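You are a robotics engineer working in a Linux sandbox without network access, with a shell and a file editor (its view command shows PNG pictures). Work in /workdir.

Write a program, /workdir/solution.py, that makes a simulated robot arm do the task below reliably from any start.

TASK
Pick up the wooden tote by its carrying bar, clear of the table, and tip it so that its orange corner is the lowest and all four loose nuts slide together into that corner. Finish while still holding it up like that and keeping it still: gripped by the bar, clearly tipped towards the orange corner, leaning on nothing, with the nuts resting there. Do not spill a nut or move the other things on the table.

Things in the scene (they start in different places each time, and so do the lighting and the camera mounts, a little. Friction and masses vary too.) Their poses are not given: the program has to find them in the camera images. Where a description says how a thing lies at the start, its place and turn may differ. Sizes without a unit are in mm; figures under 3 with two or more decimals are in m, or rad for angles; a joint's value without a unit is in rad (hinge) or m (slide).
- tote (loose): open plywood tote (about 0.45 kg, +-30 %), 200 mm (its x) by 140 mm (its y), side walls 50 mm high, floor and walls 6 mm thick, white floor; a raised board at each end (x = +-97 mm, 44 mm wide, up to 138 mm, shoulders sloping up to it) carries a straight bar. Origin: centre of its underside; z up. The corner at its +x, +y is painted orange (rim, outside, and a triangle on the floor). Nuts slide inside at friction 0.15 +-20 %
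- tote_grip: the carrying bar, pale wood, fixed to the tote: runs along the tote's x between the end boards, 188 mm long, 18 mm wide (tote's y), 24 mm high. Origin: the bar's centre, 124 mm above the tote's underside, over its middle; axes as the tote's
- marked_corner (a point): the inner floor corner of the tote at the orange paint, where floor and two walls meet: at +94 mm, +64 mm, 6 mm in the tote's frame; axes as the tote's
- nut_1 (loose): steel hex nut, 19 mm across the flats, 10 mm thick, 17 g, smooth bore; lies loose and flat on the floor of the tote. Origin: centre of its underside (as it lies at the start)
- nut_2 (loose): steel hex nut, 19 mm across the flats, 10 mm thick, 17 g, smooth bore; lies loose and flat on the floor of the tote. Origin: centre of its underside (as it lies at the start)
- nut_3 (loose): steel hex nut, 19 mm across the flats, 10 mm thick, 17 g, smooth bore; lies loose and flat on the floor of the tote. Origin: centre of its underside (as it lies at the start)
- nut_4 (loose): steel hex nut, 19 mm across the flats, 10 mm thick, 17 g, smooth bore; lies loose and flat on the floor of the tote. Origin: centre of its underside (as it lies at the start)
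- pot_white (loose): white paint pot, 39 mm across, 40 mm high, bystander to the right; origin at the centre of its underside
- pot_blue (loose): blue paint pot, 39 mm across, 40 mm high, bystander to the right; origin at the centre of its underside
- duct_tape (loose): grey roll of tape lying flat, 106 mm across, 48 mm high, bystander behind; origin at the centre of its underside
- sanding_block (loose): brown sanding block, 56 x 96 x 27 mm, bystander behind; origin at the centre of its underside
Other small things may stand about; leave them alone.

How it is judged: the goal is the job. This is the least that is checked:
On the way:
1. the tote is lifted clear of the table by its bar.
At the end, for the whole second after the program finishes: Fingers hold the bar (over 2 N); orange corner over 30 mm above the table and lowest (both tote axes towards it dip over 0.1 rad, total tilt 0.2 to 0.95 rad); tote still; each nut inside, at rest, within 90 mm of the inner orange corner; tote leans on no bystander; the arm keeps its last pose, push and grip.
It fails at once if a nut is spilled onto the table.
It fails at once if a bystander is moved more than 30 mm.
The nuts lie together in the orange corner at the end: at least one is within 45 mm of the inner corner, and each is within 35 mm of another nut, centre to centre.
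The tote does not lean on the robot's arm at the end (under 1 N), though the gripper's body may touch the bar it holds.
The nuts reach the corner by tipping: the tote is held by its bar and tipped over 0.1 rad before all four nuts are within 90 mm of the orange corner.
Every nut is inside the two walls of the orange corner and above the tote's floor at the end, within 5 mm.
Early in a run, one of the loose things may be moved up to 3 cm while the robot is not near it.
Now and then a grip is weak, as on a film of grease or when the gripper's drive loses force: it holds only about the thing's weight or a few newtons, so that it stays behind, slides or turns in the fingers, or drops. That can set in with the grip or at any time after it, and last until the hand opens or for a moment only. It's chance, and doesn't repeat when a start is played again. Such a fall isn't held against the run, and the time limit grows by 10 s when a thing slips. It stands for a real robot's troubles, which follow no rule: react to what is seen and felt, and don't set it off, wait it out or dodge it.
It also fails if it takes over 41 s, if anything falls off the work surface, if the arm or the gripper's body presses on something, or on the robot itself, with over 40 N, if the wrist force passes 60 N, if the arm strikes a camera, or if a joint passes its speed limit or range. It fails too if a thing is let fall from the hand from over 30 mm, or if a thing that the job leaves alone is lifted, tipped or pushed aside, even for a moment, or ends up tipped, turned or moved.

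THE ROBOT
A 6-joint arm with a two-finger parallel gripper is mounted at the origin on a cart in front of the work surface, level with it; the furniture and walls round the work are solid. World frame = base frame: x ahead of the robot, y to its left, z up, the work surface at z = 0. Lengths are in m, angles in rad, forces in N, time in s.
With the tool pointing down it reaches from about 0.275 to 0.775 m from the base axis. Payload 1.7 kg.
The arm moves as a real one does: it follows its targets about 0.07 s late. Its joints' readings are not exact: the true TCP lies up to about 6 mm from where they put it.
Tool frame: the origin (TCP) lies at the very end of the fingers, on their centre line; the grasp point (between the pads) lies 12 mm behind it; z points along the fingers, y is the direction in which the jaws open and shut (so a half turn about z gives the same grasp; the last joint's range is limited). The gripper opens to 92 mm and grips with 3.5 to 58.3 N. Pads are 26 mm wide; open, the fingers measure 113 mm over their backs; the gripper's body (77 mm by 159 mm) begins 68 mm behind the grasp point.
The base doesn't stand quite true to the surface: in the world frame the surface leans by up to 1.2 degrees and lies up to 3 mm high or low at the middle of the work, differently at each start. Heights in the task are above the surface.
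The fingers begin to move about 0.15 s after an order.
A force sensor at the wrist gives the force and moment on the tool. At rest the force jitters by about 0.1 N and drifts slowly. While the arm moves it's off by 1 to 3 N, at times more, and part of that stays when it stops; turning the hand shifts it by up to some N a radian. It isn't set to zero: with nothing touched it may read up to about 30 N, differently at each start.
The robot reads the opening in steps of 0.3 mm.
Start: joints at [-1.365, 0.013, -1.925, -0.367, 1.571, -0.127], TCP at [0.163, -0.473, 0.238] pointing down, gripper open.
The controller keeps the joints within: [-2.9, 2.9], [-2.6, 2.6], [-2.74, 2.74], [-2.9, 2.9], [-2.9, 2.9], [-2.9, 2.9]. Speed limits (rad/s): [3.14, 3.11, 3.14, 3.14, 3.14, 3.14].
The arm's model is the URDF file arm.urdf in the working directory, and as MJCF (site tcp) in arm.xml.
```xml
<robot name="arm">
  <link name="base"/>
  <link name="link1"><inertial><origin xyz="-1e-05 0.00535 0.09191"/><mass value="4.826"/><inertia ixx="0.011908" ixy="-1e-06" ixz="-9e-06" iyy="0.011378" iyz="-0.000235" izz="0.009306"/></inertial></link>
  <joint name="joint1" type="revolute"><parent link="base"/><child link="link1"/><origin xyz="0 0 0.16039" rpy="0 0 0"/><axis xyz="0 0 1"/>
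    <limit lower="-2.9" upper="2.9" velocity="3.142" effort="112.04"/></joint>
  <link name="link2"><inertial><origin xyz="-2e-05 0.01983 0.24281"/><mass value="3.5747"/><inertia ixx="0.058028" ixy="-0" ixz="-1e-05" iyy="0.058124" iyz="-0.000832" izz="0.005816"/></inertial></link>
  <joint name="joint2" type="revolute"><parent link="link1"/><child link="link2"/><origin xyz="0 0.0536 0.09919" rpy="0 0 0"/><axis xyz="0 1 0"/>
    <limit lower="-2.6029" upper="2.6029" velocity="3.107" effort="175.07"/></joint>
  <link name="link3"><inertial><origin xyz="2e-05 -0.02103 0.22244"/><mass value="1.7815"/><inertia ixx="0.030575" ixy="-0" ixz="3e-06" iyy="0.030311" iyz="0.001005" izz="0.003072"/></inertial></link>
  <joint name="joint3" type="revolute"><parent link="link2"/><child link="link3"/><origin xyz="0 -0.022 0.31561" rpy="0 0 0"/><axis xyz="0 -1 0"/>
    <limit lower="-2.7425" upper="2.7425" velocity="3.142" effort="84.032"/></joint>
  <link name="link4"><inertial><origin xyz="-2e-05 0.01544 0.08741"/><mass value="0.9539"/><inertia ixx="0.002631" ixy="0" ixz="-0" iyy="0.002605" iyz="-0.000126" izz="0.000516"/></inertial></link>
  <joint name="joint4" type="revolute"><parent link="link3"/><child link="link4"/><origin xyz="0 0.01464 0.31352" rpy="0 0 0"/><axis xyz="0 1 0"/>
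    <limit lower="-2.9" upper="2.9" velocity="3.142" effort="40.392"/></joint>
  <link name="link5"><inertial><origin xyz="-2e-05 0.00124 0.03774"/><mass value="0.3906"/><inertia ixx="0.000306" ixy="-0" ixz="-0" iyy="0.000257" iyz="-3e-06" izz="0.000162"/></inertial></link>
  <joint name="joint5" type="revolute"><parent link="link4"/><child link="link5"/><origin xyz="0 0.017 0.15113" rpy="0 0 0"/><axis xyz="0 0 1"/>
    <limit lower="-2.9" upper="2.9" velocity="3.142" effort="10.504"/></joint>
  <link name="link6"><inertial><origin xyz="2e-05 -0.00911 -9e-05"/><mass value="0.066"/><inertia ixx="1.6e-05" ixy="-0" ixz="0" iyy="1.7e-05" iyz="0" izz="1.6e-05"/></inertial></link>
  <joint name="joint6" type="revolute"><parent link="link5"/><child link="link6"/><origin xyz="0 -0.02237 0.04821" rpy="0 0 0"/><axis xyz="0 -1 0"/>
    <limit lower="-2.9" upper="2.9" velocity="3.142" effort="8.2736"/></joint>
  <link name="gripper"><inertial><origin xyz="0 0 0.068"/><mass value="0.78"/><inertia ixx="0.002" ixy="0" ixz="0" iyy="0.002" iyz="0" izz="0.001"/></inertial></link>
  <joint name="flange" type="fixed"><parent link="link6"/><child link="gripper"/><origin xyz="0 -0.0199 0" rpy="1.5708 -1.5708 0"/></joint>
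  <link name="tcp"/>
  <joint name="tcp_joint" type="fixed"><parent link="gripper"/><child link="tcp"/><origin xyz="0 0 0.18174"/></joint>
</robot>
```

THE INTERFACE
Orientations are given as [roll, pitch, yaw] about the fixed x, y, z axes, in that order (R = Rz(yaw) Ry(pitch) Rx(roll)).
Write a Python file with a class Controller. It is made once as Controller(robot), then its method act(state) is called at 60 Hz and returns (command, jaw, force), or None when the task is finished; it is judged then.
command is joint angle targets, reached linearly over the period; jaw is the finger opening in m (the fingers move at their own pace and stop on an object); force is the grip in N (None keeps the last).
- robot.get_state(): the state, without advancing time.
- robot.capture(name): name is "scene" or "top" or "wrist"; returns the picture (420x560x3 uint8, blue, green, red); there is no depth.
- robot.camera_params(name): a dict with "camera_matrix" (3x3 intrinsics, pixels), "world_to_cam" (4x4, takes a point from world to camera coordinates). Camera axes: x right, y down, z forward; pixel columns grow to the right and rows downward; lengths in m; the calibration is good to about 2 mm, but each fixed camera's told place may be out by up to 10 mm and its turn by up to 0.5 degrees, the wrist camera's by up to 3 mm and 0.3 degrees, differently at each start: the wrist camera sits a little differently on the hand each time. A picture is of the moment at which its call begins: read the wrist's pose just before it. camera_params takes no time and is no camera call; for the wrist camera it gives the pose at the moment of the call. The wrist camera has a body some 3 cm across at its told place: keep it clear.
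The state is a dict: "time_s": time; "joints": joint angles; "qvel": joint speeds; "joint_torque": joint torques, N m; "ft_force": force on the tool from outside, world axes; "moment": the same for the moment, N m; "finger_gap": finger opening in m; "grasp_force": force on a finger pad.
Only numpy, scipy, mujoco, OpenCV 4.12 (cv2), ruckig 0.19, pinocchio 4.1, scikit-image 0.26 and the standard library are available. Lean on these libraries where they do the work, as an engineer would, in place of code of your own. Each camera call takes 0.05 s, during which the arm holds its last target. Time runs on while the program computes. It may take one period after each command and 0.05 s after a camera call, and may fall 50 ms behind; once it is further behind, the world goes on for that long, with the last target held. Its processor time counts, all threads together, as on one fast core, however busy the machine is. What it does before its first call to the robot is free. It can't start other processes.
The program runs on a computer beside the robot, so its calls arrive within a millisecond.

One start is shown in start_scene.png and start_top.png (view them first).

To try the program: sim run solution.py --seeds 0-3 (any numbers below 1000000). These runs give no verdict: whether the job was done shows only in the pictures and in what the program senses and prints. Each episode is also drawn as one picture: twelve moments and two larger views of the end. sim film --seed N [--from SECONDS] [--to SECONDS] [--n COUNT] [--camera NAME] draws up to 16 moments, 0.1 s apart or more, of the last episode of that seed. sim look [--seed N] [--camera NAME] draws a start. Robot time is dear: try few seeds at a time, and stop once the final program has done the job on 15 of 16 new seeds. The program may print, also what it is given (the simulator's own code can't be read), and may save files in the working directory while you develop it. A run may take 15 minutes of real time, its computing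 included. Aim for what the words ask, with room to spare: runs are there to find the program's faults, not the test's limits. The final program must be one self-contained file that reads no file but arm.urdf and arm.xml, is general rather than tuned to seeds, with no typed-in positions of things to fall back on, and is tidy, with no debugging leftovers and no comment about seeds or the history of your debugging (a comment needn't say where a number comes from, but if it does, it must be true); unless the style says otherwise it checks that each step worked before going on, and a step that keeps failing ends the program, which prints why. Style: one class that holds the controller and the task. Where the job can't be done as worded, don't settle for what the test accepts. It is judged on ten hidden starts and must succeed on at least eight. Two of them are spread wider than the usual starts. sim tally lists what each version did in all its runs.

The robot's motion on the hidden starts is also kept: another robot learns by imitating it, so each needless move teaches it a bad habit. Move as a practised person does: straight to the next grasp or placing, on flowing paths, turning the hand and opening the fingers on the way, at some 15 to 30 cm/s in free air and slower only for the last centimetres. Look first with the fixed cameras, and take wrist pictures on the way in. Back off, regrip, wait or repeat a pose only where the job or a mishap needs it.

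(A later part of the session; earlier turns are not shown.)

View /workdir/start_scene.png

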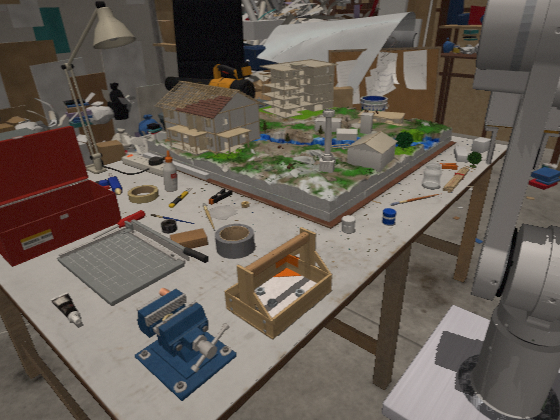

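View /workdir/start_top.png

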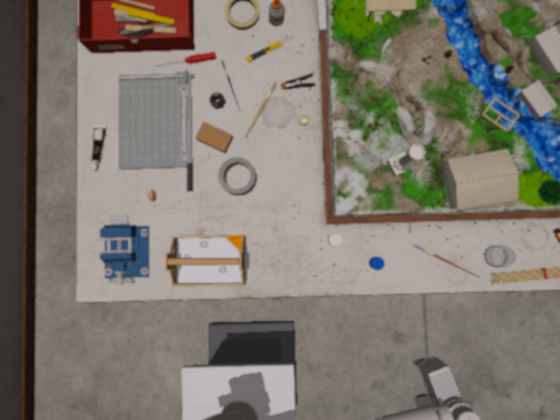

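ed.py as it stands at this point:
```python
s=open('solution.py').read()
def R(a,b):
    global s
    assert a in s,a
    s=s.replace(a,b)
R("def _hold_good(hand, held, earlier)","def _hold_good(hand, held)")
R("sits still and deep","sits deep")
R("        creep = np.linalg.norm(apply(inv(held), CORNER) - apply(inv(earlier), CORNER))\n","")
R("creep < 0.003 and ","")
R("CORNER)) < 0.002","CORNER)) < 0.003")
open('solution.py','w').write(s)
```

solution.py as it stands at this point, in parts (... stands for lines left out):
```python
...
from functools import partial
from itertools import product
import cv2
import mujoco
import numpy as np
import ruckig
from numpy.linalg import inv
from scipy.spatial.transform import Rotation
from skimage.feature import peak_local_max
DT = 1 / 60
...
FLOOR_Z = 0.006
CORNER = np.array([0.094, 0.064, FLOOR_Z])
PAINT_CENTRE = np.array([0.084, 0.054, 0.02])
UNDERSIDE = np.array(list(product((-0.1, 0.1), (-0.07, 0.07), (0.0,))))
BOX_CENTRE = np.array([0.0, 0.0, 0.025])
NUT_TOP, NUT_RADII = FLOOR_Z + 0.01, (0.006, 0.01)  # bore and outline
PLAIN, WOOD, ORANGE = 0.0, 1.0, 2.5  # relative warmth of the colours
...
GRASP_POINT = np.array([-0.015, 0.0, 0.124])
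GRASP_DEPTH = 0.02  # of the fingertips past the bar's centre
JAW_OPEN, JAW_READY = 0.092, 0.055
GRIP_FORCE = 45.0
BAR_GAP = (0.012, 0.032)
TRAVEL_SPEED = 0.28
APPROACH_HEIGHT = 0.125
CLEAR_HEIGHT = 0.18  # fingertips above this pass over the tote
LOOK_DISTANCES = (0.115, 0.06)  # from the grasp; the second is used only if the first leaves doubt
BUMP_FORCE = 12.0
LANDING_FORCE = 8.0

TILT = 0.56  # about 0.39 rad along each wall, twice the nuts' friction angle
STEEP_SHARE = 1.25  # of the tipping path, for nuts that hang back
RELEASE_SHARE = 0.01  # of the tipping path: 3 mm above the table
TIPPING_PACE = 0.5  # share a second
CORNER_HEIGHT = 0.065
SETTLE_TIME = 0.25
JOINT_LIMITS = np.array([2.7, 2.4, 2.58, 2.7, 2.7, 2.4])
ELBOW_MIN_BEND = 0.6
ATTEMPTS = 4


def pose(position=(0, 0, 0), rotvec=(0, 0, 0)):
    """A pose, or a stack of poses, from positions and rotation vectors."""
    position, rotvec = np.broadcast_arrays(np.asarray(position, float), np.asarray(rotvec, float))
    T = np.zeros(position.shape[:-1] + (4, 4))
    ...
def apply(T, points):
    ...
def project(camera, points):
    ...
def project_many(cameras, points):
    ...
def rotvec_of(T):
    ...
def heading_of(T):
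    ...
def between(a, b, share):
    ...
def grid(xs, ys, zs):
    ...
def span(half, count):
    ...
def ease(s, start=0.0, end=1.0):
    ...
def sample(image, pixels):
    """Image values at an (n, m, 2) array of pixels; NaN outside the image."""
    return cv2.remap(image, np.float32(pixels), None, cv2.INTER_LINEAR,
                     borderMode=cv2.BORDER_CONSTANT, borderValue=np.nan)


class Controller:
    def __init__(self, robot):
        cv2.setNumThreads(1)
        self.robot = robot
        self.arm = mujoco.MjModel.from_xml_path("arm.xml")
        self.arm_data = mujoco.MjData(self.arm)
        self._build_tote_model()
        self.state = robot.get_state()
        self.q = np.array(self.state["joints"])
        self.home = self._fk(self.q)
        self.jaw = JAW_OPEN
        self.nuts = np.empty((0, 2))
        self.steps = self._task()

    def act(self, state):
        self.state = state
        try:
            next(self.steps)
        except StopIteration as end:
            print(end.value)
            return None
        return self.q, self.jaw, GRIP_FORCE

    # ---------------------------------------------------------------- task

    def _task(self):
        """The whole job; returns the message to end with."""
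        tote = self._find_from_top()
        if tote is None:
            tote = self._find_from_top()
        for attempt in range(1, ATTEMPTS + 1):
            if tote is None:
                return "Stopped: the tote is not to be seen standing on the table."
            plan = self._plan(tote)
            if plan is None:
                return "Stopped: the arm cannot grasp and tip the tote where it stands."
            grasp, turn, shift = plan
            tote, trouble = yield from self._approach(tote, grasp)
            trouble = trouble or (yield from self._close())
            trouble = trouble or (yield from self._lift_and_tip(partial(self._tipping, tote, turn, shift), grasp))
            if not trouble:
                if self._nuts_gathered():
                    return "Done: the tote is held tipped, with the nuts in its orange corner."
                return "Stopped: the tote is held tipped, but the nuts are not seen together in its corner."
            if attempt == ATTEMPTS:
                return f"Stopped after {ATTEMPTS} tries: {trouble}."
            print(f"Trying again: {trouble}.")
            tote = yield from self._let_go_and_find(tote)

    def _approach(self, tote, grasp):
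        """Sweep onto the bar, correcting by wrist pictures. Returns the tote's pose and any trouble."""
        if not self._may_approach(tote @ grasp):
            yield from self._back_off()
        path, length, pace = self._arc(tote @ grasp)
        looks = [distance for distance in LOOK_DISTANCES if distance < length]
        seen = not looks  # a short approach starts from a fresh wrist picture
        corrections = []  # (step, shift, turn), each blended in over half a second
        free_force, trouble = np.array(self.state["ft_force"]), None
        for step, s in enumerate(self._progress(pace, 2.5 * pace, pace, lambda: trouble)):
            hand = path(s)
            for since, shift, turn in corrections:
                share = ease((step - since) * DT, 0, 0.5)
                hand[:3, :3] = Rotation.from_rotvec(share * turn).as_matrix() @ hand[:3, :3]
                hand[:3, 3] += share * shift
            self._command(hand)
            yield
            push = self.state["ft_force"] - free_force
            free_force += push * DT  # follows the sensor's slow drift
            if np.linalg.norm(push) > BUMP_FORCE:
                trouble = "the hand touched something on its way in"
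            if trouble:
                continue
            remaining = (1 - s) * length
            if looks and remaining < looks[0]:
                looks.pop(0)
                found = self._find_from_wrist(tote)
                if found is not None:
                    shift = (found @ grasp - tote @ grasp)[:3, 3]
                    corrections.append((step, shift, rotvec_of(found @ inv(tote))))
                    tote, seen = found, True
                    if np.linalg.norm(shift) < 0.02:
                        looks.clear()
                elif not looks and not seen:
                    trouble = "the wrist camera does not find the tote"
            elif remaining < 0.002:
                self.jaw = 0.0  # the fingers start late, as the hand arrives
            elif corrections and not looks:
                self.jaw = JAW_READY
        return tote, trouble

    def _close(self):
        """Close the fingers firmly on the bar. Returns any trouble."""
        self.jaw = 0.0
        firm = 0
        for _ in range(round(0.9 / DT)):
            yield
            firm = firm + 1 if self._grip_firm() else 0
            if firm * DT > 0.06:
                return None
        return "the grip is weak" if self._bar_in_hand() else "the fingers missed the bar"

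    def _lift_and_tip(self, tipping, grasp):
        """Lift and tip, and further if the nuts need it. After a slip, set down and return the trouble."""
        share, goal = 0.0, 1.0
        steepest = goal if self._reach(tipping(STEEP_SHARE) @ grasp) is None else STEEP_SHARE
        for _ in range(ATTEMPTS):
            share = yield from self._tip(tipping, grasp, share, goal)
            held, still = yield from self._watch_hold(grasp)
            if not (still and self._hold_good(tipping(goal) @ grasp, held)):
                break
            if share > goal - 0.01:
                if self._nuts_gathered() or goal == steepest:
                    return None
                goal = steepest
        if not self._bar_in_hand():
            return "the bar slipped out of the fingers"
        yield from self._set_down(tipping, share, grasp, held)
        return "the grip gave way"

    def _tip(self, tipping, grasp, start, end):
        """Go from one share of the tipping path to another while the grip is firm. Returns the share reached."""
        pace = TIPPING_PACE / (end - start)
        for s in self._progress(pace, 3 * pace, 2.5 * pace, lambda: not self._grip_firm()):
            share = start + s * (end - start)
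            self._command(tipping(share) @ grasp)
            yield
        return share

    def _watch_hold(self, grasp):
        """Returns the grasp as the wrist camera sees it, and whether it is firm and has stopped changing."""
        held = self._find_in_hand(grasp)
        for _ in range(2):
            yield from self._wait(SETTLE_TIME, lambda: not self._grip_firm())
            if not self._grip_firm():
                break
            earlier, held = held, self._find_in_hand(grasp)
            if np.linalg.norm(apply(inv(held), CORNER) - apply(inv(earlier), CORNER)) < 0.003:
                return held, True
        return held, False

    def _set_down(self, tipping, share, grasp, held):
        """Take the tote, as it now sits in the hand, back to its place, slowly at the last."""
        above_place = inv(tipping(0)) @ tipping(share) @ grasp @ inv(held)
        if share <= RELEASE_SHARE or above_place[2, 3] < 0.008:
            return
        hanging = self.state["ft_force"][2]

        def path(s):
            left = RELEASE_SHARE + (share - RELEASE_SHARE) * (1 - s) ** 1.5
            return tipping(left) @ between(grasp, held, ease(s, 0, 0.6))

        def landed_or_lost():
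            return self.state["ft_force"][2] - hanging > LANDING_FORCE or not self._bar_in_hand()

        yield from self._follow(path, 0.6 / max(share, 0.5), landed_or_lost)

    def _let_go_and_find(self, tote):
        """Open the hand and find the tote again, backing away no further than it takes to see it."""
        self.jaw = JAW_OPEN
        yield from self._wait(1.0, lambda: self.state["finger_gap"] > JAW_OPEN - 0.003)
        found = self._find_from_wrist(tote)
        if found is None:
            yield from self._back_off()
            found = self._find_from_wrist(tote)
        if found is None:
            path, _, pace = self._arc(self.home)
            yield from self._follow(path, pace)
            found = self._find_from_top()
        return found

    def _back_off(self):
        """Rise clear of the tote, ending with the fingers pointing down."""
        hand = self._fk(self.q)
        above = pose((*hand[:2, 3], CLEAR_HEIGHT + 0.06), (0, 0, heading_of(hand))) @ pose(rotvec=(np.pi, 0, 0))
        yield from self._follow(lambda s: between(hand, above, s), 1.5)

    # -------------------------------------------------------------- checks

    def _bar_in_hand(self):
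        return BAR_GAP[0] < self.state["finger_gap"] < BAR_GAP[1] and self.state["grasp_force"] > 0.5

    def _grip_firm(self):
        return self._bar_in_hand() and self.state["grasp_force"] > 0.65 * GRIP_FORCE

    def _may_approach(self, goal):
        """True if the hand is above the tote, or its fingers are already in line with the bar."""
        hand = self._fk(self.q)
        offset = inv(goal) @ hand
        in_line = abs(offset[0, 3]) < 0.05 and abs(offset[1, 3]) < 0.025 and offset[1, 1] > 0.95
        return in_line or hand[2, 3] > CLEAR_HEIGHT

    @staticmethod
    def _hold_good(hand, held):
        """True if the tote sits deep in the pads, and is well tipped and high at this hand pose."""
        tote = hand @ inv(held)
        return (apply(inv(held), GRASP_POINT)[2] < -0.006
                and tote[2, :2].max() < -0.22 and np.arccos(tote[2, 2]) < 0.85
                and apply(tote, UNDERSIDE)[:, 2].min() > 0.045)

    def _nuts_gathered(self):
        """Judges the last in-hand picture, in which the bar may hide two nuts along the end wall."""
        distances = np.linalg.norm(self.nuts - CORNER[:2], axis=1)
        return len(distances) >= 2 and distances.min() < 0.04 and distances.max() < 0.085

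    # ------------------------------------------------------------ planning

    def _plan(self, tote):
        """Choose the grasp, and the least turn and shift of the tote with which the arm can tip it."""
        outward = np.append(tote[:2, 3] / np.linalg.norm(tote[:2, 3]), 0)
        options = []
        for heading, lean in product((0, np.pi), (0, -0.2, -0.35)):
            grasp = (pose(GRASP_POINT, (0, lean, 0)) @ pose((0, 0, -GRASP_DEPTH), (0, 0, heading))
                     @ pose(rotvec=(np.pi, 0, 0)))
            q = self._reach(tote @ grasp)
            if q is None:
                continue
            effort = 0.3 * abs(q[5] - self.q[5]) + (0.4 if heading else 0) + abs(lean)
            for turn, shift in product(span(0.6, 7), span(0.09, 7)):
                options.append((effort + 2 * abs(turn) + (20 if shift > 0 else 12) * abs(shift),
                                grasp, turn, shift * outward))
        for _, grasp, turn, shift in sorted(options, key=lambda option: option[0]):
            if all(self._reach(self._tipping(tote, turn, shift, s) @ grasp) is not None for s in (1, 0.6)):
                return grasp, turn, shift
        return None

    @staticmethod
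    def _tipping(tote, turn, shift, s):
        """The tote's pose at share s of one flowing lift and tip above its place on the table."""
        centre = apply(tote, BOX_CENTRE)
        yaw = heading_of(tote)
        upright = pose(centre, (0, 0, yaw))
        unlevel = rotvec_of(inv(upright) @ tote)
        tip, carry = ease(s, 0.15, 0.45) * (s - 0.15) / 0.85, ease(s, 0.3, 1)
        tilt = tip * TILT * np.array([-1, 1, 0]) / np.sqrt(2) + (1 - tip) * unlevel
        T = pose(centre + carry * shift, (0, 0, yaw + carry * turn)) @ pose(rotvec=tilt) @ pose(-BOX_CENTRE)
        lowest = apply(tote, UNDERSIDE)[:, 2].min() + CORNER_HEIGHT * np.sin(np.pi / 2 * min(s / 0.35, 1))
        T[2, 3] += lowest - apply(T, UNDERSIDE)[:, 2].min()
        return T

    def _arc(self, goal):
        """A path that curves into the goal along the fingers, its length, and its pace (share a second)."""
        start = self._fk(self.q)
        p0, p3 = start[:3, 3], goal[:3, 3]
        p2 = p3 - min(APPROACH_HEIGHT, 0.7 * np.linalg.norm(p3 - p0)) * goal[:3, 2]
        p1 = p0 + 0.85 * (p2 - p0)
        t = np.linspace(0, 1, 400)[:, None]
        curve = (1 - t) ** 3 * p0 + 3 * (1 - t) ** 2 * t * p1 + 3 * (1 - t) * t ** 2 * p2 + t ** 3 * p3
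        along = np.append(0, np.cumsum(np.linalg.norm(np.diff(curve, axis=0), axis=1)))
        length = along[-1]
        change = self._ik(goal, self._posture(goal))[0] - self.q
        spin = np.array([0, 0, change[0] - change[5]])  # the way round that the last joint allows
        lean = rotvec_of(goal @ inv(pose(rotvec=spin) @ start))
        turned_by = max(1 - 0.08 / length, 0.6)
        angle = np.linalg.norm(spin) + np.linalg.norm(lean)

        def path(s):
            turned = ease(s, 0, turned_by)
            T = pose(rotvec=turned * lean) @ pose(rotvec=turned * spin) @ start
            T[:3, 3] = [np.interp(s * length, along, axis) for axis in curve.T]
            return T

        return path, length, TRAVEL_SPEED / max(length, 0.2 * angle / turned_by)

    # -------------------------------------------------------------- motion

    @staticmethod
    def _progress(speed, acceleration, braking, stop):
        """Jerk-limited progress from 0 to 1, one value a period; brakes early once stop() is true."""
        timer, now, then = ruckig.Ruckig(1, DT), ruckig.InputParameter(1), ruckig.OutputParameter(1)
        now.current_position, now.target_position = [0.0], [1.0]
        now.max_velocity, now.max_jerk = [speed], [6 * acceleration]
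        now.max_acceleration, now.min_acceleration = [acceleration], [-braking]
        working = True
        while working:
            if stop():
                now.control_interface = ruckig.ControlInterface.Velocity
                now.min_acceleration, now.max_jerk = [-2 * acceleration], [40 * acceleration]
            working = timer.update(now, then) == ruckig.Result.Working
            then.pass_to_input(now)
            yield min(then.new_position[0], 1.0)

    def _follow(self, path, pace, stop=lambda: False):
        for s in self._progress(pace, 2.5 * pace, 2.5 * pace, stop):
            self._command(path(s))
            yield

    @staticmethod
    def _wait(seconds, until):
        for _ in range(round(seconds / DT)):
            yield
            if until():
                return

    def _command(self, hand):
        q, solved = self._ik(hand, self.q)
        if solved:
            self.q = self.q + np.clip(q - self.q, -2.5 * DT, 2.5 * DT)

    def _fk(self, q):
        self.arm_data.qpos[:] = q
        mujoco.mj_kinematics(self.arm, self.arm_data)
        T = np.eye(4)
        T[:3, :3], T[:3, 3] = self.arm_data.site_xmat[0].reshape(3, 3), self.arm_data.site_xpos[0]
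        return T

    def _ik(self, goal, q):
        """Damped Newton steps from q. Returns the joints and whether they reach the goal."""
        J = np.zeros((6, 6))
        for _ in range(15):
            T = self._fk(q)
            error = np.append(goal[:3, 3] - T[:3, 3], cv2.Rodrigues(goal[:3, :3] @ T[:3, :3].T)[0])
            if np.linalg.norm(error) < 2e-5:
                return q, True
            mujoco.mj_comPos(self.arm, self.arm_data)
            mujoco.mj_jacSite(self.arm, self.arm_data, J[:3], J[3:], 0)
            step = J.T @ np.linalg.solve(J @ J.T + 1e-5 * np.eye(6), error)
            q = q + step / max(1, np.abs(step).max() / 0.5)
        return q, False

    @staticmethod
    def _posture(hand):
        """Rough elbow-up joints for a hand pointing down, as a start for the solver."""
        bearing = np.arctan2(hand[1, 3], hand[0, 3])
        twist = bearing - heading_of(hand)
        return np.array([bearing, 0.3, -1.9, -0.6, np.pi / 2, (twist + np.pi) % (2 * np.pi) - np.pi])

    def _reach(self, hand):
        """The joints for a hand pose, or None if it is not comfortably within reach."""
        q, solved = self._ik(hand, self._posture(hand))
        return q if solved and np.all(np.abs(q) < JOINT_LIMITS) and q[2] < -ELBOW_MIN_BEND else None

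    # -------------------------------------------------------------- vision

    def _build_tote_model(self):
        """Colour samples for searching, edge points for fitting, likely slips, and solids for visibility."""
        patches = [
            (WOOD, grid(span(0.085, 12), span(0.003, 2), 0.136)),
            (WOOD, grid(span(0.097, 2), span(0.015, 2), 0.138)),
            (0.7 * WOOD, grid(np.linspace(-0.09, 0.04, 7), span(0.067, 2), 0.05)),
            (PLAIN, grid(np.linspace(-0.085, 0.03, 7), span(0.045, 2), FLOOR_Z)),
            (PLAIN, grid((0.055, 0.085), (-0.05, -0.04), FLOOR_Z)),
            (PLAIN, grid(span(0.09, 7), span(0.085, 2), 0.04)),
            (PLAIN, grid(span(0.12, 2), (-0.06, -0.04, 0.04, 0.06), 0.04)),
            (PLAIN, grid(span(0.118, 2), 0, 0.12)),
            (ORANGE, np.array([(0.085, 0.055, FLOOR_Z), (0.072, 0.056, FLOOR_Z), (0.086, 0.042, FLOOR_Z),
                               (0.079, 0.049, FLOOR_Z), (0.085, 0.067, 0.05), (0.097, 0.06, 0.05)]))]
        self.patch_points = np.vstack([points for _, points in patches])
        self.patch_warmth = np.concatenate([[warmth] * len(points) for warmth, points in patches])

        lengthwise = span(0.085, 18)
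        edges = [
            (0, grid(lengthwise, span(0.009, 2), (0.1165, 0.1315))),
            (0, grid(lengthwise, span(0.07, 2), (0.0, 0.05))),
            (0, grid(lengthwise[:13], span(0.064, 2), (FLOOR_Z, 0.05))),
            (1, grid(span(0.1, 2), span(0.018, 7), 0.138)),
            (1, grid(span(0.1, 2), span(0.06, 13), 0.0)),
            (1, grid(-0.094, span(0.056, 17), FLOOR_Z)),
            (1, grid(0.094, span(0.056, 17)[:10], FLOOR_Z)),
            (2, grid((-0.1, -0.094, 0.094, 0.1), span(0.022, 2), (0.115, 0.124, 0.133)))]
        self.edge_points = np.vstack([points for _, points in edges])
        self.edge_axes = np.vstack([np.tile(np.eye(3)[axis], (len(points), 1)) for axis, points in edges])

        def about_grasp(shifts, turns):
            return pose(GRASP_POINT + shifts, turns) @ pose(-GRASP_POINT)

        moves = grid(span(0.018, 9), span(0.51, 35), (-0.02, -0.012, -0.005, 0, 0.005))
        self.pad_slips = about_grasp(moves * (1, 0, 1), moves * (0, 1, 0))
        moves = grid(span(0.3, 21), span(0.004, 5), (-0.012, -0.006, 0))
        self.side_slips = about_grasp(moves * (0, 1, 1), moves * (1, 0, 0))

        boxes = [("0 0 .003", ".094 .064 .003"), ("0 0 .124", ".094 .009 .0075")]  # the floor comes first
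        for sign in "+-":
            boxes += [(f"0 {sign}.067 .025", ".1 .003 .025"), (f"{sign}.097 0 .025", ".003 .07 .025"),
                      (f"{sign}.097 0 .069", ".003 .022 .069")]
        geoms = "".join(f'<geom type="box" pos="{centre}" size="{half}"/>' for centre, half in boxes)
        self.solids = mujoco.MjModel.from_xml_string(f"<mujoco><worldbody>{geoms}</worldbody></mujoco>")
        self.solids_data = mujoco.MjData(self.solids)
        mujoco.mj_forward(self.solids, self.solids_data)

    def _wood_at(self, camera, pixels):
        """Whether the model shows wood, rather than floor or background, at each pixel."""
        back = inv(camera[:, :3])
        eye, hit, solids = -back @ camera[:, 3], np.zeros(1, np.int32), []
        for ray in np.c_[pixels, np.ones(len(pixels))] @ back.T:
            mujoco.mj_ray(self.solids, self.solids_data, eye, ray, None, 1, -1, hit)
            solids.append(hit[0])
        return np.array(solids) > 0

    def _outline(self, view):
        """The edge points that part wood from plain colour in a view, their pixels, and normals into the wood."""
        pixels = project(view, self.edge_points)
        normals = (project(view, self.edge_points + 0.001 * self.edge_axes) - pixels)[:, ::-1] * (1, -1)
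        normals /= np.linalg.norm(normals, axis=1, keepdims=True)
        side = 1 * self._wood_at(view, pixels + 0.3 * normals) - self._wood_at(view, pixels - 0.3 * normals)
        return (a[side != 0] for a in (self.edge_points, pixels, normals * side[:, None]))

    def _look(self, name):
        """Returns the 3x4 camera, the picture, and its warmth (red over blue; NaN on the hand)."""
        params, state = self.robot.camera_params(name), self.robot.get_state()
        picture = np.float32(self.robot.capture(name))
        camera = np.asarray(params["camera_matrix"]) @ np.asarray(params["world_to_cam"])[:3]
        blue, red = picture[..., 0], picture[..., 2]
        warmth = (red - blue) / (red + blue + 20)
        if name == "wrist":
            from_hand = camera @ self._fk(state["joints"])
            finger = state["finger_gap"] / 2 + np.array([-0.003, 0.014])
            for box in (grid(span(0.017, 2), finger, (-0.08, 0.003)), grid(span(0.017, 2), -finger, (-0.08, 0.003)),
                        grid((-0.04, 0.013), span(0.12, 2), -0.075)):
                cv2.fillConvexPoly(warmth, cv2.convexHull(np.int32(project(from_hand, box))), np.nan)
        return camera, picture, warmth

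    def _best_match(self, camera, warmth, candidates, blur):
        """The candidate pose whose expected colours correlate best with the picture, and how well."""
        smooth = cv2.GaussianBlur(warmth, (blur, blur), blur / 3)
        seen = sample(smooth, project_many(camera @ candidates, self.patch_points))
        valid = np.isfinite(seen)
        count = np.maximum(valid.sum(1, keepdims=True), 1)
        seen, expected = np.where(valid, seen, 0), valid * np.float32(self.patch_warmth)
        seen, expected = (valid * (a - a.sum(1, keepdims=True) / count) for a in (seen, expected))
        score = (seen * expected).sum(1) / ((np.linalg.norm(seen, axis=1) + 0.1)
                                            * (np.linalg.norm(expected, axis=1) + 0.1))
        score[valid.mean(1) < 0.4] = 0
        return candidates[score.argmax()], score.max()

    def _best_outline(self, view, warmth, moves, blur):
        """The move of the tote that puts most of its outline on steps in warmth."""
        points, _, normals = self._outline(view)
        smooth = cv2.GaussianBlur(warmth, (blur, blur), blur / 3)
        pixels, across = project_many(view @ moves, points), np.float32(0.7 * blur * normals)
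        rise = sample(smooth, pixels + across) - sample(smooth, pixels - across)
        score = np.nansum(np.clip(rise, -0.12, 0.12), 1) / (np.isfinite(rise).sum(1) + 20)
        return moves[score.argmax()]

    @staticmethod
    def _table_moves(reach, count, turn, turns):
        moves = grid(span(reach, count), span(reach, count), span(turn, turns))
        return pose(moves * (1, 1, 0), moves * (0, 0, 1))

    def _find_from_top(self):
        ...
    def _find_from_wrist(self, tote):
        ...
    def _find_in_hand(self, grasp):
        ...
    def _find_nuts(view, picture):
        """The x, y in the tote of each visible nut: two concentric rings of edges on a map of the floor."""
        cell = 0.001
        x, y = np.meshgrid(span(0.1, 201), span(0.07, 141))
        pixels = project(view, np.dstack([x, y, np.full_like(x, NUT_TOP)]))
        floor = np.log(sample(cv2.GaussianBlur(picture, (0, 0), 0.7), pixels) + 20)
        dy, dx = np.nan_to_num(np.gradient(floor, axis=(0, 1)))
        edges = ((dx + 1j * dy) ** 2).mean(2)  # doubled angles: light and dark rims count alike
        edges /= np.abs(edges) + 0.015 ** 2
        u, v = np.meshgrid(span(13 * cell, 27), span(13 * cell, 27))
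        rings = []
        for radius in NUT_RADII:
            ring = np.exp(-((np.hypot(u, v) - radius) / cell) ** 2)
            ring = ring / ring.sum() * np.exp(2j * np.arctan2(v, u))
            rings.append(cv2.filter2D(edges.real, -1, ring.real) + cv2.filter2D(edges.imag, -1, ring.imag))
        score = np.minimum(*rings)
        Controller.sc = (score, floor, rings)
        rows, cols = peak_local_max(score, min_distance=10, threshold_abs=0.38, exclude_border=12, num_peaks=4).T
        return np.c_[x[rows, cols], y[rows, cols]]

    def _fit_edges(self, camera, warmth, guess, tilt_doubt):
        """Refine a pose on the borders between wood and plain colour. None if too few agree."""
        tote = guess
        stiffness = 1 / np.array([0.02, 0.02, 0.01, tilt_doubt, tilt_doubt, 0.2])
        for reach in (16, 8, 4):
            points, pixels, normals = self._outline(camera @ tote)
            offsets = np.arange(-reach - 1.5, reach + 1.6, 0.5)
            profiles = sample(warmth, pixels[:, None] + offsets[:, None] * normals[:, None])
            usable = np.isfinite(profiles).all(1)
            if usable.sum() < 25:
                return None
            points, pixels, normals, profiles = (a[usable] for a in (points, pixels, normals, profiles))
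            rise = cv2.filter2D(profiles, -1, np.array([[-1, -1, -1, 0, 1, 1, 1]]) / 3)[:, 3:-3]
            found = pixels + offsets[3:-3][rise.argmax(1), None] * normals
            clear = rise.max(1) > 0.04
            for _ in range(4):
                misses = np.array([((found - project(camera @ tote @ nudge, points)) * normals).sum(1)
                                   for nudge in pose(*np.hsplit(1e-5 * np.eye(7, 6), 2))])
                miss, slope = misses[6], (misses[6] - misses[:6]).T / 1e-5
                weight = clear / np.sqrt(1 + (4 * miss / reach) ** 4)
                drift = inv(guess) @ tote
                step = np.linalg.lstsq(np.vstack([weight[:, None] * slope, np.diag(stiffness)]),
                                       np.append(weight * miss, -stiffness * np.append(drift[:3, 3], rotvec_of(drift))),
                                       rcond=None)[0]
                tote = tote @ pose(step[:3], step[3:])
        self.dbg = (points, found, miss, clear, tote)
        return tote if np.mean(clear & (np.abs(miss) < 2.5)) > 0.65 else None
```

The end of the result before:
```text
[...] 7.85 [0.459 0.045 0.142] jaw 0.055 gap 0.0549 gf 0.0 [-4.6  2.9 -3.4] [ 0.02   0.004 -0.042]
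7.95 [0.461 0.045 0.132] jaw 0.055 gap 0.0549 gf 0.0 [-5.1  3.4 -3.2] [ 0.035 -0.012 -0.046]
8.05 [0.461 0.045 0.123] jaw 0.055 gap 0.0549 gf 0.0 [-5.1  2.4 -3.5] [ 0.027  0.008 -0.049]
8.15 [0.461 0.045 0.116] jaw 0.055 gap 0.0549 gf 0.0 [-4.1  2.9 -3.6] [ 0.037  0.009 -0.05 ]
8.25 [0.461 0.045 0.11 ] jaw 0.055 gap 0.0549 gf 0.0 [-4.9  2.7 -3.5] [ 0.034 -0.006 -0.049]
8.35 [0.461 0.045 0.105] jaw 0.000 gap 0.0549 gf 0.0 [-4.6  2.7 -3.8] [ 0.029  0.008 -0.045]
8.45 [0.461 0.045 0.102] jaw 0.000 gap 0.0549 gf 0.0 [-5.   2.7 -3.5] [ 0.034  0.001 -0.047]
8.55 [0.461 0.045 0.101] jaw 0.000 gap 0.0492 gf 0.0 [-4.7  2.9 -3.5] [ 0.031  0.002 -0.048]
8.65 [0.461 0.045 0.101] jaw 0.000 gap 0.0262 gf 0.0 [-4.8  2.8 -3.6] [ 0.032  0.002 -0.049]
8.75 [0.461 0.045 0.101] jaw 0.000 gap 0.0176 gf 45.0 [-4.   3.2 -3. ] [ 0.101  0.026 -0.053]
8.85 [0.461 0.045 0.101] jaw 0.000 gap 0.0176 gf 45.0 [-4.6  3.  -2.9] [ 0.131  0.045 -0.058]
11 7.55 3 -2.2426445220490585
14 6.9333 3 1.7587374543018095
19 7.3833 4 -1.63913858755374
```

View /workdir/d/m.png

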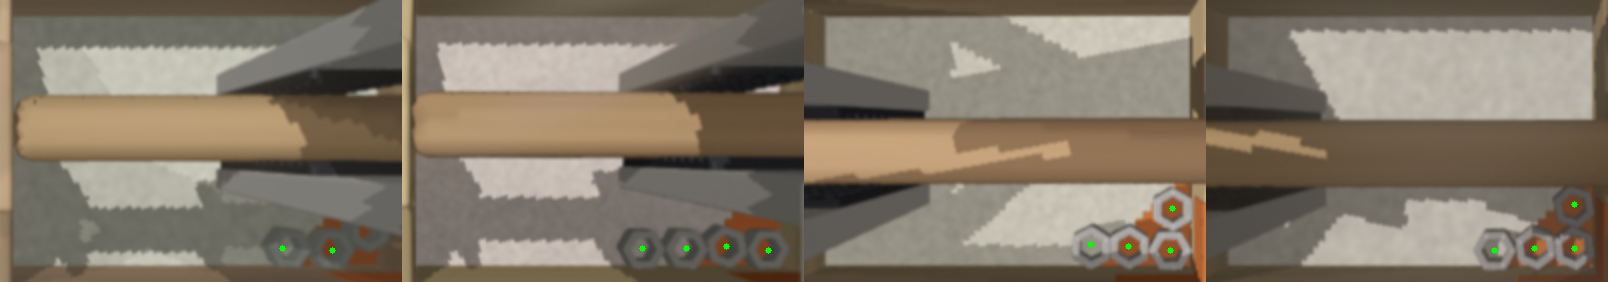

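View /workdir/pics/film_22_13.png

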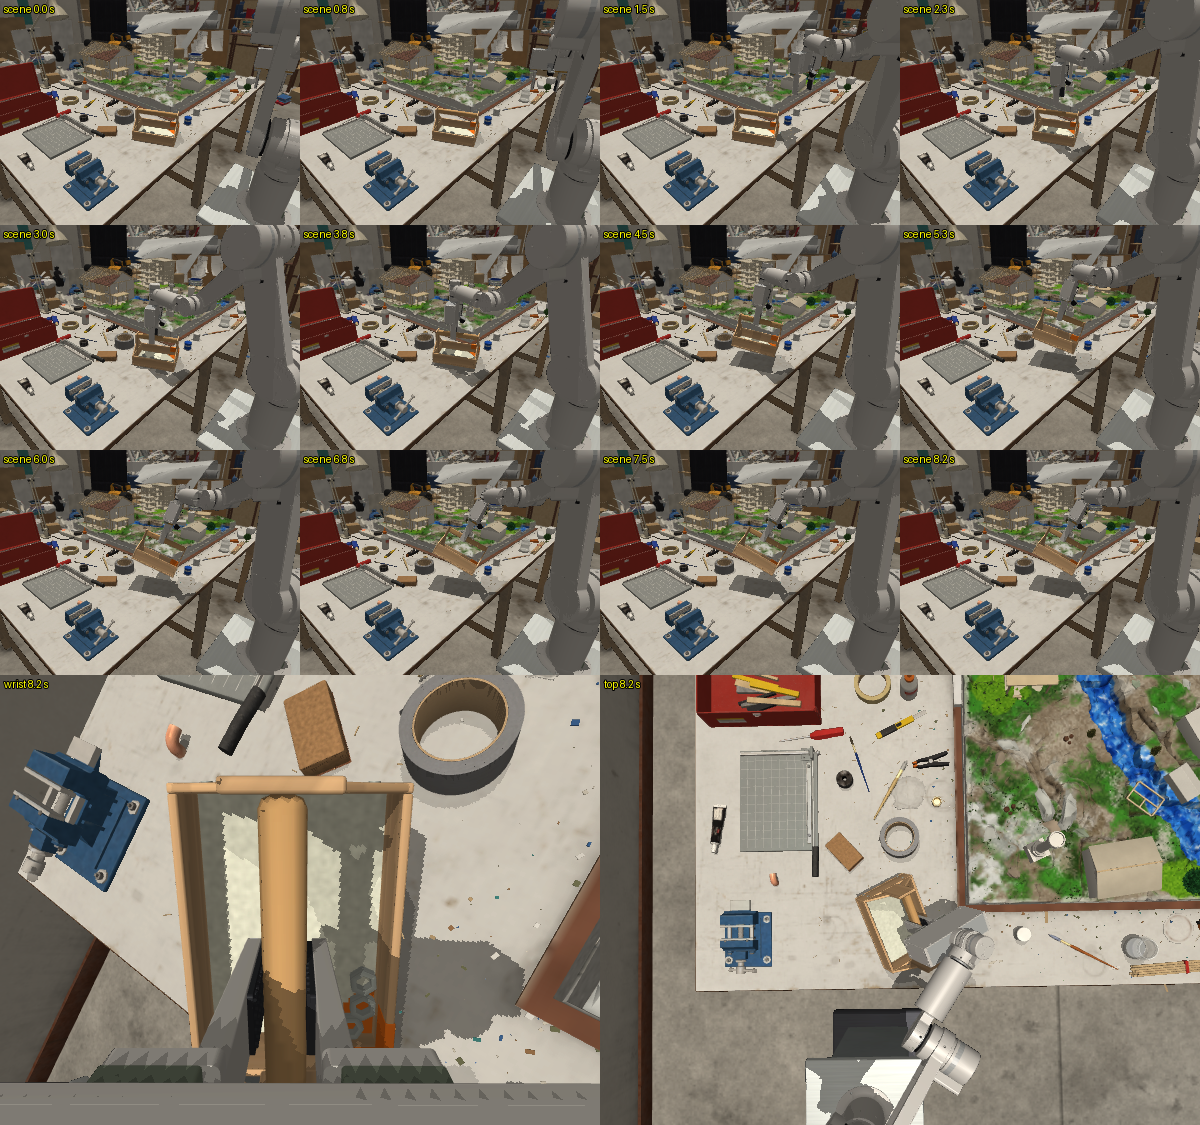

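```bash
cd /workdir; cat > ed.py <<'E'
s=open('solution.py').read()
def R(a,b):
    global s
    assert a in s,a
    s=s.replace(a,b)
R("np.linalg.norm(spin) + np.linalg.norm(lean)","np.linalg.norm(spin) + 2 * np.linalg.norm(lean)")
R("        Controller.sc = (score, floor, rings)\n","")
R("        self.dbg = (points, found, miss, clear, tote)\n","")
R("ATTEMPTS = 4","ATTEMPTS = 5")
R('''return "Done: the tote is held tipped, with the nuts in its orange corner."''','''return f"Done: the tote is held tipped; {len(self.nuts)} nuts seen in its corner, none elsewhere."''')
R("in which the bar may hide two nuts along the end wall","in which the bar or a finger may hide nuts along the end wall")
R("TILT = 0.56  # about 0.39 rad","TILT = 0.56  # about 0.38 rad")
R("""                step = np.linalg.lstsq(np.vstack([weight[:, None] * slope, np.diag(stiffness)]),
                                       np.append(weight * miss, -stiffness * np.append(drift[:3, 3], rotvec_of(drift))),
                                       rcond=None)[0]
""","""                pull = -stiffness * np.append(drift[:3, 3], rotvec_of(drift))
                step = np.linalg.lstsq(np.vstack([weight[:, None] * slope, np.diag(stiffness)]),
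                                       np.append(weight * miss, pull), rcond=None)[0]
""")
R("    def _table_moves(reach, count, turn, turns):\n",'    def _table_moves(reach, count, turn, turns):\n        """A grid of shifts and turns in the plane of the table."""\n')
open('solution.py','w').write(s)
E
python3 ed.py; sed -n 1,400p solution.py; awk 'length>120' solution.py
```

```bash
cd /workdir; sim run solution.py --seeds 500-507 | tee d/f1.txt
```

```text
"""Pick up the tote by its bar and tip it so that the nuts gather in its orange corner.

Poses are 4x4 matrices. The task is a generator that yields once per control period.
"""
from functools import partial
from itertools import product

import cv2
import mujoco
import numpy as np
import ruckig
from numpy.linalg import inv
from scipy.spatial.transform import Rotation
from skimage.feature import peak_local_max

DT = 1 / 60

# The tote, in its own frame.
FLOOR_Z = 0.006
CORNER = np.array([0.094, 0.064, FLOOR_Z])
PAINT_CENTRE = np.array([0.084, 0.054, 0.02])
UNDERSIDE = np.array(list(product((-0.1, 0.1), (-0.07, 0.07), (0.0,))))
BOX_CENTRE = np.array([0.0, 0.0, 0.025])
NUT_TOP, NUT_RADII = FLOOR_Z + 0.01, (0.006, 0.01)  # bore and outline
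PLAIN, WOOD, ORANGE = 0.0, 1.0, 2.5  # relative warmth of the colours

# The grasp lies off the bar's middle, so that the tipped tote hangs nearly balanced.
GRASP_POINT = np.array([-0.015, 0.0, 0.124])
GRASP_DEPTH = 0.02  # of the fingertips past the bar's centre
JAW_OPEN, JAW_READY = 0.092, 0.055
GRIP_FORCE = 45.0
BAR_GAP = (0.012, 0.032)

TRAVEL_SPEED = 0.28
APPROACH_HEIGHT = 0.125
CLEAR_HEIGHT = 0.18  # fingertips above this pass over the tote
LOOK_DISTANCES = (0.115, 0.06)  # from the grasp; the second is used only if the first leaves doubt
BUMP_FORCE = 12.0
LANDING_FORCE = 8.0

TILT = 0.56  # about 0.38 rad along each wall, twice the nuts' friction angle
STEEP_SHARE = 1.25  # of the tipping path, for nuts that hang back
RELEASE_SHARE = 0.01  # of the tipping path: 3 mm above the table
TIPPING_PACE = 0.5  # share a second
CORNER_HEIGHT = 0.065
SETTLE_TIME = 0.25
JOINT_LIMITS = np.array([2.7, 2.4, 2.58, 2.7, 2.7, 2.4])
ELBOW_MIN_BEND = 0.6
ATTEMPTS = 5


def pose(position=(0, 0, 0), rotvec=(0, 0, 0)):
    """A pose, or a stack of poses, from positions and rotation vectors."""
    position, rotvec = np.broadcast_arrays(np.asarray(position, float), np.asarray(rotvec, float))
    T = np.zeros(position.shape[:-1] + (4, 4))
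    T[..., :3, :3] = Rotation.from_rotvec(rotvec.copy()).as_matrix()
    T[..., :3, 3] = position
    T[..., 3, 3] = 1
    return T


def apply(T, points):
    return points @ T[:3, :3].T + T[:3, 3]


def project(camera, points):
    h = apply(camera, points)
    return h[..., :2] / h[..., 2:]


def project_many(cameras, points):
    h = np.float32(cameras[:, :, :3]) @ np.float32(points.T) + np.float32(cameras[:, :, 3:])
    return np.stack([h[:, 0] / h[:, 2], h[:, 1] / h[:, 2]], -1)


def rotvec_of(T):
    return Rotation.from_matrix(T[:3, :3]).as_rotvec()


def heading_of(T):
    return np.arctan2(T[1, 0], T[0, 0])


def between(a, b, share):
    change = inv(a) @ b
    return a @ pose(share * change[:3, 3], share * rotvec_of(change))


def grid(xs, ys, zs):
    return np.stack(np.meshgrid(xs, ys, zs), -1).reshape(-1, 3).astype(float)


def span(half, count):
    return np.linspace(-half, half, count)


def ease(s, start=0.0, end=1.0):
    """Rises smoothly from 0 to 1 as s goes from start to end."""
    u = np.clip((s - start) / (end - start), 0, 1)
    return u * u * (3 - 2 * u)


def sample(image, pixels):
    """Image values at an (n, m, 2) array of pixels; NaN outside the image."""
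    return cv2.remap(image, np.float32(pixels), None, cv2.INTER_LINEAR,
                     borderMode=cv2.BORDER_CONSTANT, borderValue=np.nan)


class Controller:
    def __init__(self, robot):
        cv2.setNumThreads(1)
        self.robot = robot
        self.arm = mujoco.MjModel.from_xml_path("arm.xml")
        self.arm_data = mujoco.MjData(self.arm)
        self._build_tote_model()
        self.state = robot.get_state()
        self.q = np.array(self.state["joints"])
        self.home = self._fk(self.q)
        self.jaw = JAW_OPEN
        self.nuts = np.empty((0, 2))
        self.steps = self._task()

    def act(self, state):
        self.state = state
        try:
            next(self.steps)
        except StopIteration as end:
            print(end.value)
            return None
        return self.q, self.jaw, GRIP_FORCE

    # ---------------------------------------------------------------- task

    def _task(self):
        """The whole job; returns the message to end with."""
        tote = self._find_from_top()
        if tote is None:
            tote = self._find_from_top()
        for attempt in range(1, ATTEMPTS + 1):
            if tote is None:
                return "Stopped: the tote is not to be seen standing on the table."
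            plan = self._plan(tote)
            if plan is None:
                return "Stopped: the arm cannot grasp and tip the tote where it stands."
            grasp, turn, shift = plan
            tote, trouble = yield from self._approach(tote, grasp)
            trouble = trouble or (yield from self._close())
            trouble = trouble or (yield from self._lift_and_tip(partial(self._tipping, tote, turn, shift), grasp))
            if not trouble:
                if self._nuts_gathered():
                    return f"Done: the tote is held tipped; {len(self.nuts)} nuts seen in its corner, none elsewhere."
                return "Stopped: the tote is held tipped, but the nuts are not seen together in its corner."
            if attempt == ATTEMPTS:
                return f"Stopped after {ATTEMPTS} tries: {trouble}."
            print(f"Trying again: {trouble}.")
            tote = yield from self._let_go_and_find(tote)

    def _approach(self, tote, grasp):
        """Sweep onto the bar, correcting by wrist pictures. Returns the tote's pose and any trouble."""
        if not self._may_approach(tote @ grasp):
            yield from self._back_off()
        path, length, pace = self._arc(tote @ grasp)
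        looks = [distance for distance in LOOK_DISTANCES if distance < length]
        seen = not looks  # a short approach starts from a fresh wrist picture
        corrections = []  # (step, shift, turn), each blended in over half a second
        free_force, trouble = np.array(self.state["ft_force"]), None
        for step, s in enumerate(self._progress(pace, 2.5 * pace, pace, lambda: trouble)):
            hand = path(s)
            for since, shift, turn in corrections:
                share = ease((step - since) * DT, 0, 0.5)
                hand[:3, :3] = Rotation.from_rotvec(share * turn).as_matrix() @ hand[:3, :3]
                hand[:3, 3] += share * shift
            self._command(hand)
            yield
            push = self.state["ft_force"] - free_force
            free_force += push * DT  # follows the sensor's slow drift
            if np.linalg.norm(push) > BUMP_FORCE:
                trouble = "the hand touched something on its way in"
            if trouble:
                continue
            remaining = (1 - s) * length
            if looks and remaining < looks[0]:
                looks.pop(0)
                found = self._find_from_wrist(tote)
                if found is not None:
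                    shift = (found @ grasp - tote @ grasp)[:3, 3]
                    corrections.append((step, shift, rotvec_of(found @ inv(tote))))
                    tote, seen = found, True
                    if np.linalg.norm(shift) < 0.02:
                        looks.clear()
                elif not looks and not seen:
                    trouble = "the wrist camera does not find the tote"
            elif remaining < 0.002:
                self.jaw = 0.0  # the fingers start late, as the hand arrives
            elif corrections and not looks:
                self.jaw = JAW_READY
        return tote, trouble

    def _close(self):
        """Close the fingers firmly on the bar. Returns any trouble."""
        self.jaw = 0.0
        firm = 0
        for _ in range(round(0.9 / DT)):
            yield
            firm = firm + 1 if self._grip_firm() else 0
            if firm * DT > 0.06:
                return None
        return "the grip is weak" if self._bar_in_hand() else "the fingers missed the bar"

    def _lift_and_tip(self, tipping, grasp):
        """Lift and tip, and further if the nuts need it. After a slip, set down and return the trouble."""
        share, goal = 0.0, 1.0
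        steepest = goal if self._reach(tipping(STEEP_SHARE) @ grasp) is None else STEEP_SHARE
        for _ in range(ATTEMPTS):
            share = yield from self._tip(tipping, grasp, share, goal)
            held, still = yield from self._watch_hold(grasp)
            if not (still and self._hold_good(tipping(goal) @ grasp, held)):
                break
            if share > goal - 0.01:
                if self._nuts_gathered() or goal == steepest:
                    return None
                goal = steepest
        if not self._bar_in_hand():
            return "the bar slipped out of the fingers"
        yield from self._set_down(tipping, share, grasp, held)
        return "the grip gave way"

    def _tip(self, tipping, grasp, start, end):
        """Go from one share of the tipping path to another while the grip is firm. Returns the share reached."""
        pace = TIPPING_PACE / (end - start)
        for s in self._progress(pace, 3 * pace, 2.5 * pace, lambda: not self._grip_firm()):
            share = start + s * (end - start)
            self._command(tipping(share) @ grasp)
            yield
        return share

    def _watch_hold(self, grasp):
        """Returns the grasp as the wrist camera sees it, and whether it is firm and has stopped changing."""
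        held = self._find_in_hand(grasp)
        for _ in range(2):
            yield from self._wait(SETTLE_TIME, lambda: not self._grip_firm())
            if not self._grip_firm():
                break
            earlier, held = held, self._find_in_hand(grasp)
            if np.linalg.norm(apply(inv(held), CORNER) - apply(inv(earlier), CORNER)) < 0.003:
                return held, True
        return held, False

    def _set_down(self, tipping, share, grasp, held):
        """Take the tote, as it now sits in the hand, back to its place, slowly at the last."""
        above_place = inv(tipping(0)) @ tipping(share) @ grasp @ inv(held)
        if share <= RELEASE_SHARE or above_place[2, 3] < 0.008:
            return
        hanging = self.state["ft_force"][2]

        def path(s):
            left = RELEASE_SHARE + (share - RELEASE_SHARE) * (1 - s) ** 1.5
            return tipping(left) @ between(grasp, held, ease(s, 0, 0.6))

        def landed_or_lost():
            return self.state["ft_force"][2] - hanging > LANDING_FORCE or not self._bar_in_hand()

        yield from self._follow(path, 0.6 / max(share, 0.5), landed_or_lost)

    def _let_go_and_find(self, tote):
        """Open the hand and find the tote again, backing away no further than it takes to see it."""
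        self.jaw = JAW_OPEN
        yield from self._wait(1.0, lambda: self.state["finger_gap"] > JAW_OPEN - 0.003)
        found = self._find_from_wrist(tote)
        if found is None:
            yield from self._back_off()
            found = self._find_from_wrist(tote)
        if found is None:
            path, _, pace = self._arc(self.home)
            yield from self._follow(path, pace)
            found = self._find_from_top()
        return found

    def _back_off(self):
        """Rise clear of the tote, ending with the fingers pointing down."""
        hand = self._fk(self.q)
        above = pose((*hand[:2, 3], CLEAR_HEIGHT + 0.06), (0, 0, heading_of(hand))) @ pose(rotvec=(np.pi, 0, 0))
        yield from self._follow(lambda s: between(hand, above, s), 1.5)

    # -------------------------------------------------------------- checks

    def _bar_in_hand(self):
        return BAR_GAP[0] < self.state["finger_gap"] < BAR_GAP[1] and self.state["grasp_force"] > 0.5

    def _grip_firm(self):
        return self._bar_in_hand() and self.state["grasp_force"] > 0.65 * GRIP_FORCE

    def _may_approach(self, goal):
        """True if the hand is above the tote, or its fingers are already in line with the bar."""
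        hand = self._fk(self.q)
        offset = inv(goal) @ hand
        in_line = abs(offset[0, 3]) < 0.05 and abs(offset[1, 3]) < 0.025 and offset[1, 1] > 0.95
        return in_line or hand[2, 3] > CLEAR_HEIGHT

    @staticmethod
    def _hold_good(hand, held):
        """True if the tote sits deep in the pads, and is well tipped and high at this hand pose."""
        tote = hand @ inv(held)
        return (apply(inv(held), GRASP_POINT)[2] < -0.006
                and tote[2, :2].max() < -0.22 and np.arccos(tote[2, 2]) < 0.85
                and apply(tote, UNDERSIDE)[:, 2].min() > 0.045)

    def _nuts_gathered(self):
        """Judges the last in-hand picture, in which the bar or a finger may hide nuts along the end wall."""
        distances = np.linalg.norm(self.nuts - CORNER[:2], axis=1)
        return len(distances) >= 2 and distances.min() < 0.04 and distances.max() < 0.085

    # ------------------------------------------------------------ planning

    def _plan(self, tote):
        """Choose the grasp, and the least turn and shift of the tote with which the arm can tip it."""
        outward = np.append(tote[:2, 3] / np.linalg.norm(tote[:2, 3]), 0)
        options = []
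        for heading, lean in product((0, np.pi), (0, -0.2, -0.35)):
            grasp = (pose(GRASP_POINT, (0, lean, 0)) @ pose((0, 0, -GRASP_DEPTH), (0, 0, heading))
                     @ pose(rotvec=(np.pi, 0, 0)))
            q = self._reach(tote @ grasp)
            if q is None:
                continue
            effort = 0.3 * abs(q[5] - self.q[5]) + (0.4 if heading else 0) + abs(lean)
            for turn, shift in product(span(0.6, 7), span(0.09, 7)):
                options.append((effort + 2 * abs(turn) + (20 if shift > 0 else 12) * abs(shift),
                                grasp, turn, shift * outward))
        for _, grasp, turn, shift in sorted(options, key=lambda option: option[0]):
            if all(self._reach(self._tipping(tote, turn, shift, s) @ grasp) is not None for s in (1, 0.6)):
                return grasp, turn, shift
        return None

    @staticmethod
    def _tipping(tote, turn, shift, s):
        """The tote's pose at share s of one flowing lift and tip above its place on the table."""
        centre = apply(tote, BOX_CENTRE)
        yaw = heading_of(tote)
        upright = pose(centre, (0, 0, yaw))
        unlevel = rotvec_of(inv(upright) @ tote)
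        tip, carry = ease(s, 0.15, 0.45) * (s - 0.15) / 0.85, ease(s, 0.3, 1)
        tilt = tip * TILT * np.array([-1, 1, 0]) / np.sqrt(2) + (1 - tip) * unlevel
        T = pose(centre + carry * shift, (0, 0, yaw + carry * turn)) @ pose(rotvec=tilt) @ pose(-BOX_CENTRE)
        lowest = apply(tote, UNDERSIDE)[:, 2].min() + CORNER_HEIGHT * np.sin(np.pi / 2 * min(s / 0.35, 1))
        T[2, 3] += lowest - apply(T, UNDERSIDE)[:, 2].min()
        return T

    def _arc(self, goal):
        """A path that curves into the goal along the fingers, its length, and its pace (share a second)."""
        start = self._fk(self.q)
        p0, p3 = start[:3, 3], goal[:3, 3]
        p2 = p3 - min(APPROACH_HEIGHT, 0.7 * np.linalg.norm(p3 - p0)) * goal[:3, 2]
        p1 = p0 + 0.85 * (p2 - p0)
        t = np.linspace(0, 1, 400)[:, None]
        curve = (1 - t) ** 3 * p0 + 3 * (1 - t) ** 2 * t * p1 + 3 * (1 - t) * t ** 2 * p2 + t ** 3 * p3
        along = np.append(0, np.cumsum(np.linalg.norm(np.diff(curve, axis=0), axis=1)))
        length = along[-1]
        change = self._ik(goal, self._posture(goal))[0] - self.q
        spin = np.array([0, 0, change[0] - change[5]])  # the way round that the last joint allows
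        lean = rotvec_of(goal @ inv(pose(rotvec=spin) @ start))
        turned_by = max(1 - 0.08 / length, 0.6)
        angle = np.linalg.norm(spin) + 2 * np.linalg.norm(lean)

        def path(s):
            turned = ease(s, 0, turned_by)
            T = pose(rotvec=turned * lean) @ pose(rotvec=turned * spin) @ start
            T[:3, 3] = [np.interp(s * length, along, axis) for axis in curve.T]
            return T

        return path, length, TRAVEL_SPEED / max(length, 0.2 * angle / turned_by)

    # -------------------------------------------------------------- motion

    @staticmethod
    def _progress(speed, acceleration, braking, stop):
        """Jerk-limited progress from 0 to 1, one value a period; brakes early once stop() is true."""
        timer, now, then = ruckig.Ruckig(1, DT), ruckig.InputParameter(1), ruckig.OutputParameter(1)
        now.current_position, now.target_position = [0.0], [1.0]
        now.max_velocity, now.max_jerk = [speed], [6 * acceleration]
        now.max_acceleration, now.min_acceleration = [acceleration], [-braking]
        working = True
        while working:
            if stop():
                now.control_interface = ruckig.ControlInterface.Velocity
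                now.min_acceleration, now.max_jerk = [-2 * acceleration], [40 * acceleration]
            working = timer.update(now, then) == ruckig.Result.Working
            then.pass_to_input(now)
            yield min(then.new_position[0], 1.0)

    def _follow(self, path, pace, stop=lambda: False):
        for s in self._progress(pace, 2.5 * pace, 2.5 * pace, stop):
            self._command(path(s))
            yield

    @staticmethod
    def _wait(seconds, until):
        for _ in range(round(seconds / DT)):
            yield
            if until():
                return
```

```text
seed 500: ran (7.9 s)
  peaks (forces smoothed over 0.04 s; joint_speed as a share of its limit): {'wrist_N': 6.11, 'joint_speed': 0.37}
  printed:
    Done: the tote is held tipped; 4 nuts seen in its corner, none elsewhere.
seed 501: ran (7.73 s)
  peaks (forces smoothed over 0.04 s; joint_speed as a share of its limit): {'wrist_N': 7.41, 'joint_speed': 0.41}
  printed:
    Done: the tote is held tipped; 4 nuts seen in its corner, none elsewhere.
seed 502: ran (7.7 s)
  peaks (forces smoothed over 0.04 s; joint_speed as a share of its limit): {'wrist_N': 6.53, 'joint_speed': 0.34}
  printed:
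    Done: the tote is held tipped; 4 nuts seen in its corner, none elsewhere.
seed 503: ran (7.7 s)
  peaks (forces smoothed over 0.04 s; joint_speed as a share of its limit): {'wrist_N': 5.98, 'joint_speed': 0.44}
  printed:
    Done: the tote is held tipped; 4 nuts seen in its corner, none elsewhere.
seed 504: ran (7.22 s)
  peaks (forces smoothed over 0.04 s; joint_speed as a share of its limit): {'wrist_N': 7.21, 'joint_speed': 0.44}
  printed:
    Done: the tote is held tipped; 4 nuts seen in its corner, none elsewhere.
seed 505: ran (7.87 s)
  peaks (forces smoothed over 0.04 s; joint_speed as a share of its limit): {'wrist_N': 6.78, 'joint_speed': 0.37}
  printed:
    Done: the tote is held tipped; 4 nuts seen in its corner, none elsewhere.
seed 506: ran (7.9 s)
  peaks (forces smoothed over 0.04 s; joint_speed as a share of its limit): {'wrist_N': 7.29, 'joint_speed': 0.38}
  printed:
    Done: the tote is held tipped; 4 nuts seen in its corner, none elsewhere.
seed 507: ran (7.92 s)
  peaks (forces smoothed over 0.04 s; joint_speed as a share of its limit): {'wrist_N': 5.55, 'joint_speed': 0.47}
  printed:
    Done: the tote is held tipped; 4 nuts seen in its corner, none elsewhere.
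seed 500 drawn, picture: /workdir/pics/film_31_500.png
seed 501 drawn, picture: /workdir/pics/film_31_501.png
seed 502 drawn, picture: /workdir/pics/film_31_502.png
seed 503 drawn, picture: /workdir/pics/film_31_503.png
seed 504 drawn, picture: /workdir/pics/film_31_504.png
seed 505 drawn, picture: /workdir/pics/film_31_505.png
seed 506 drawn, picture: /workdir/pics/film_31_506.png
seed 507 drawn, picture: /workdir/pics/film_31_507.png
8 run
```

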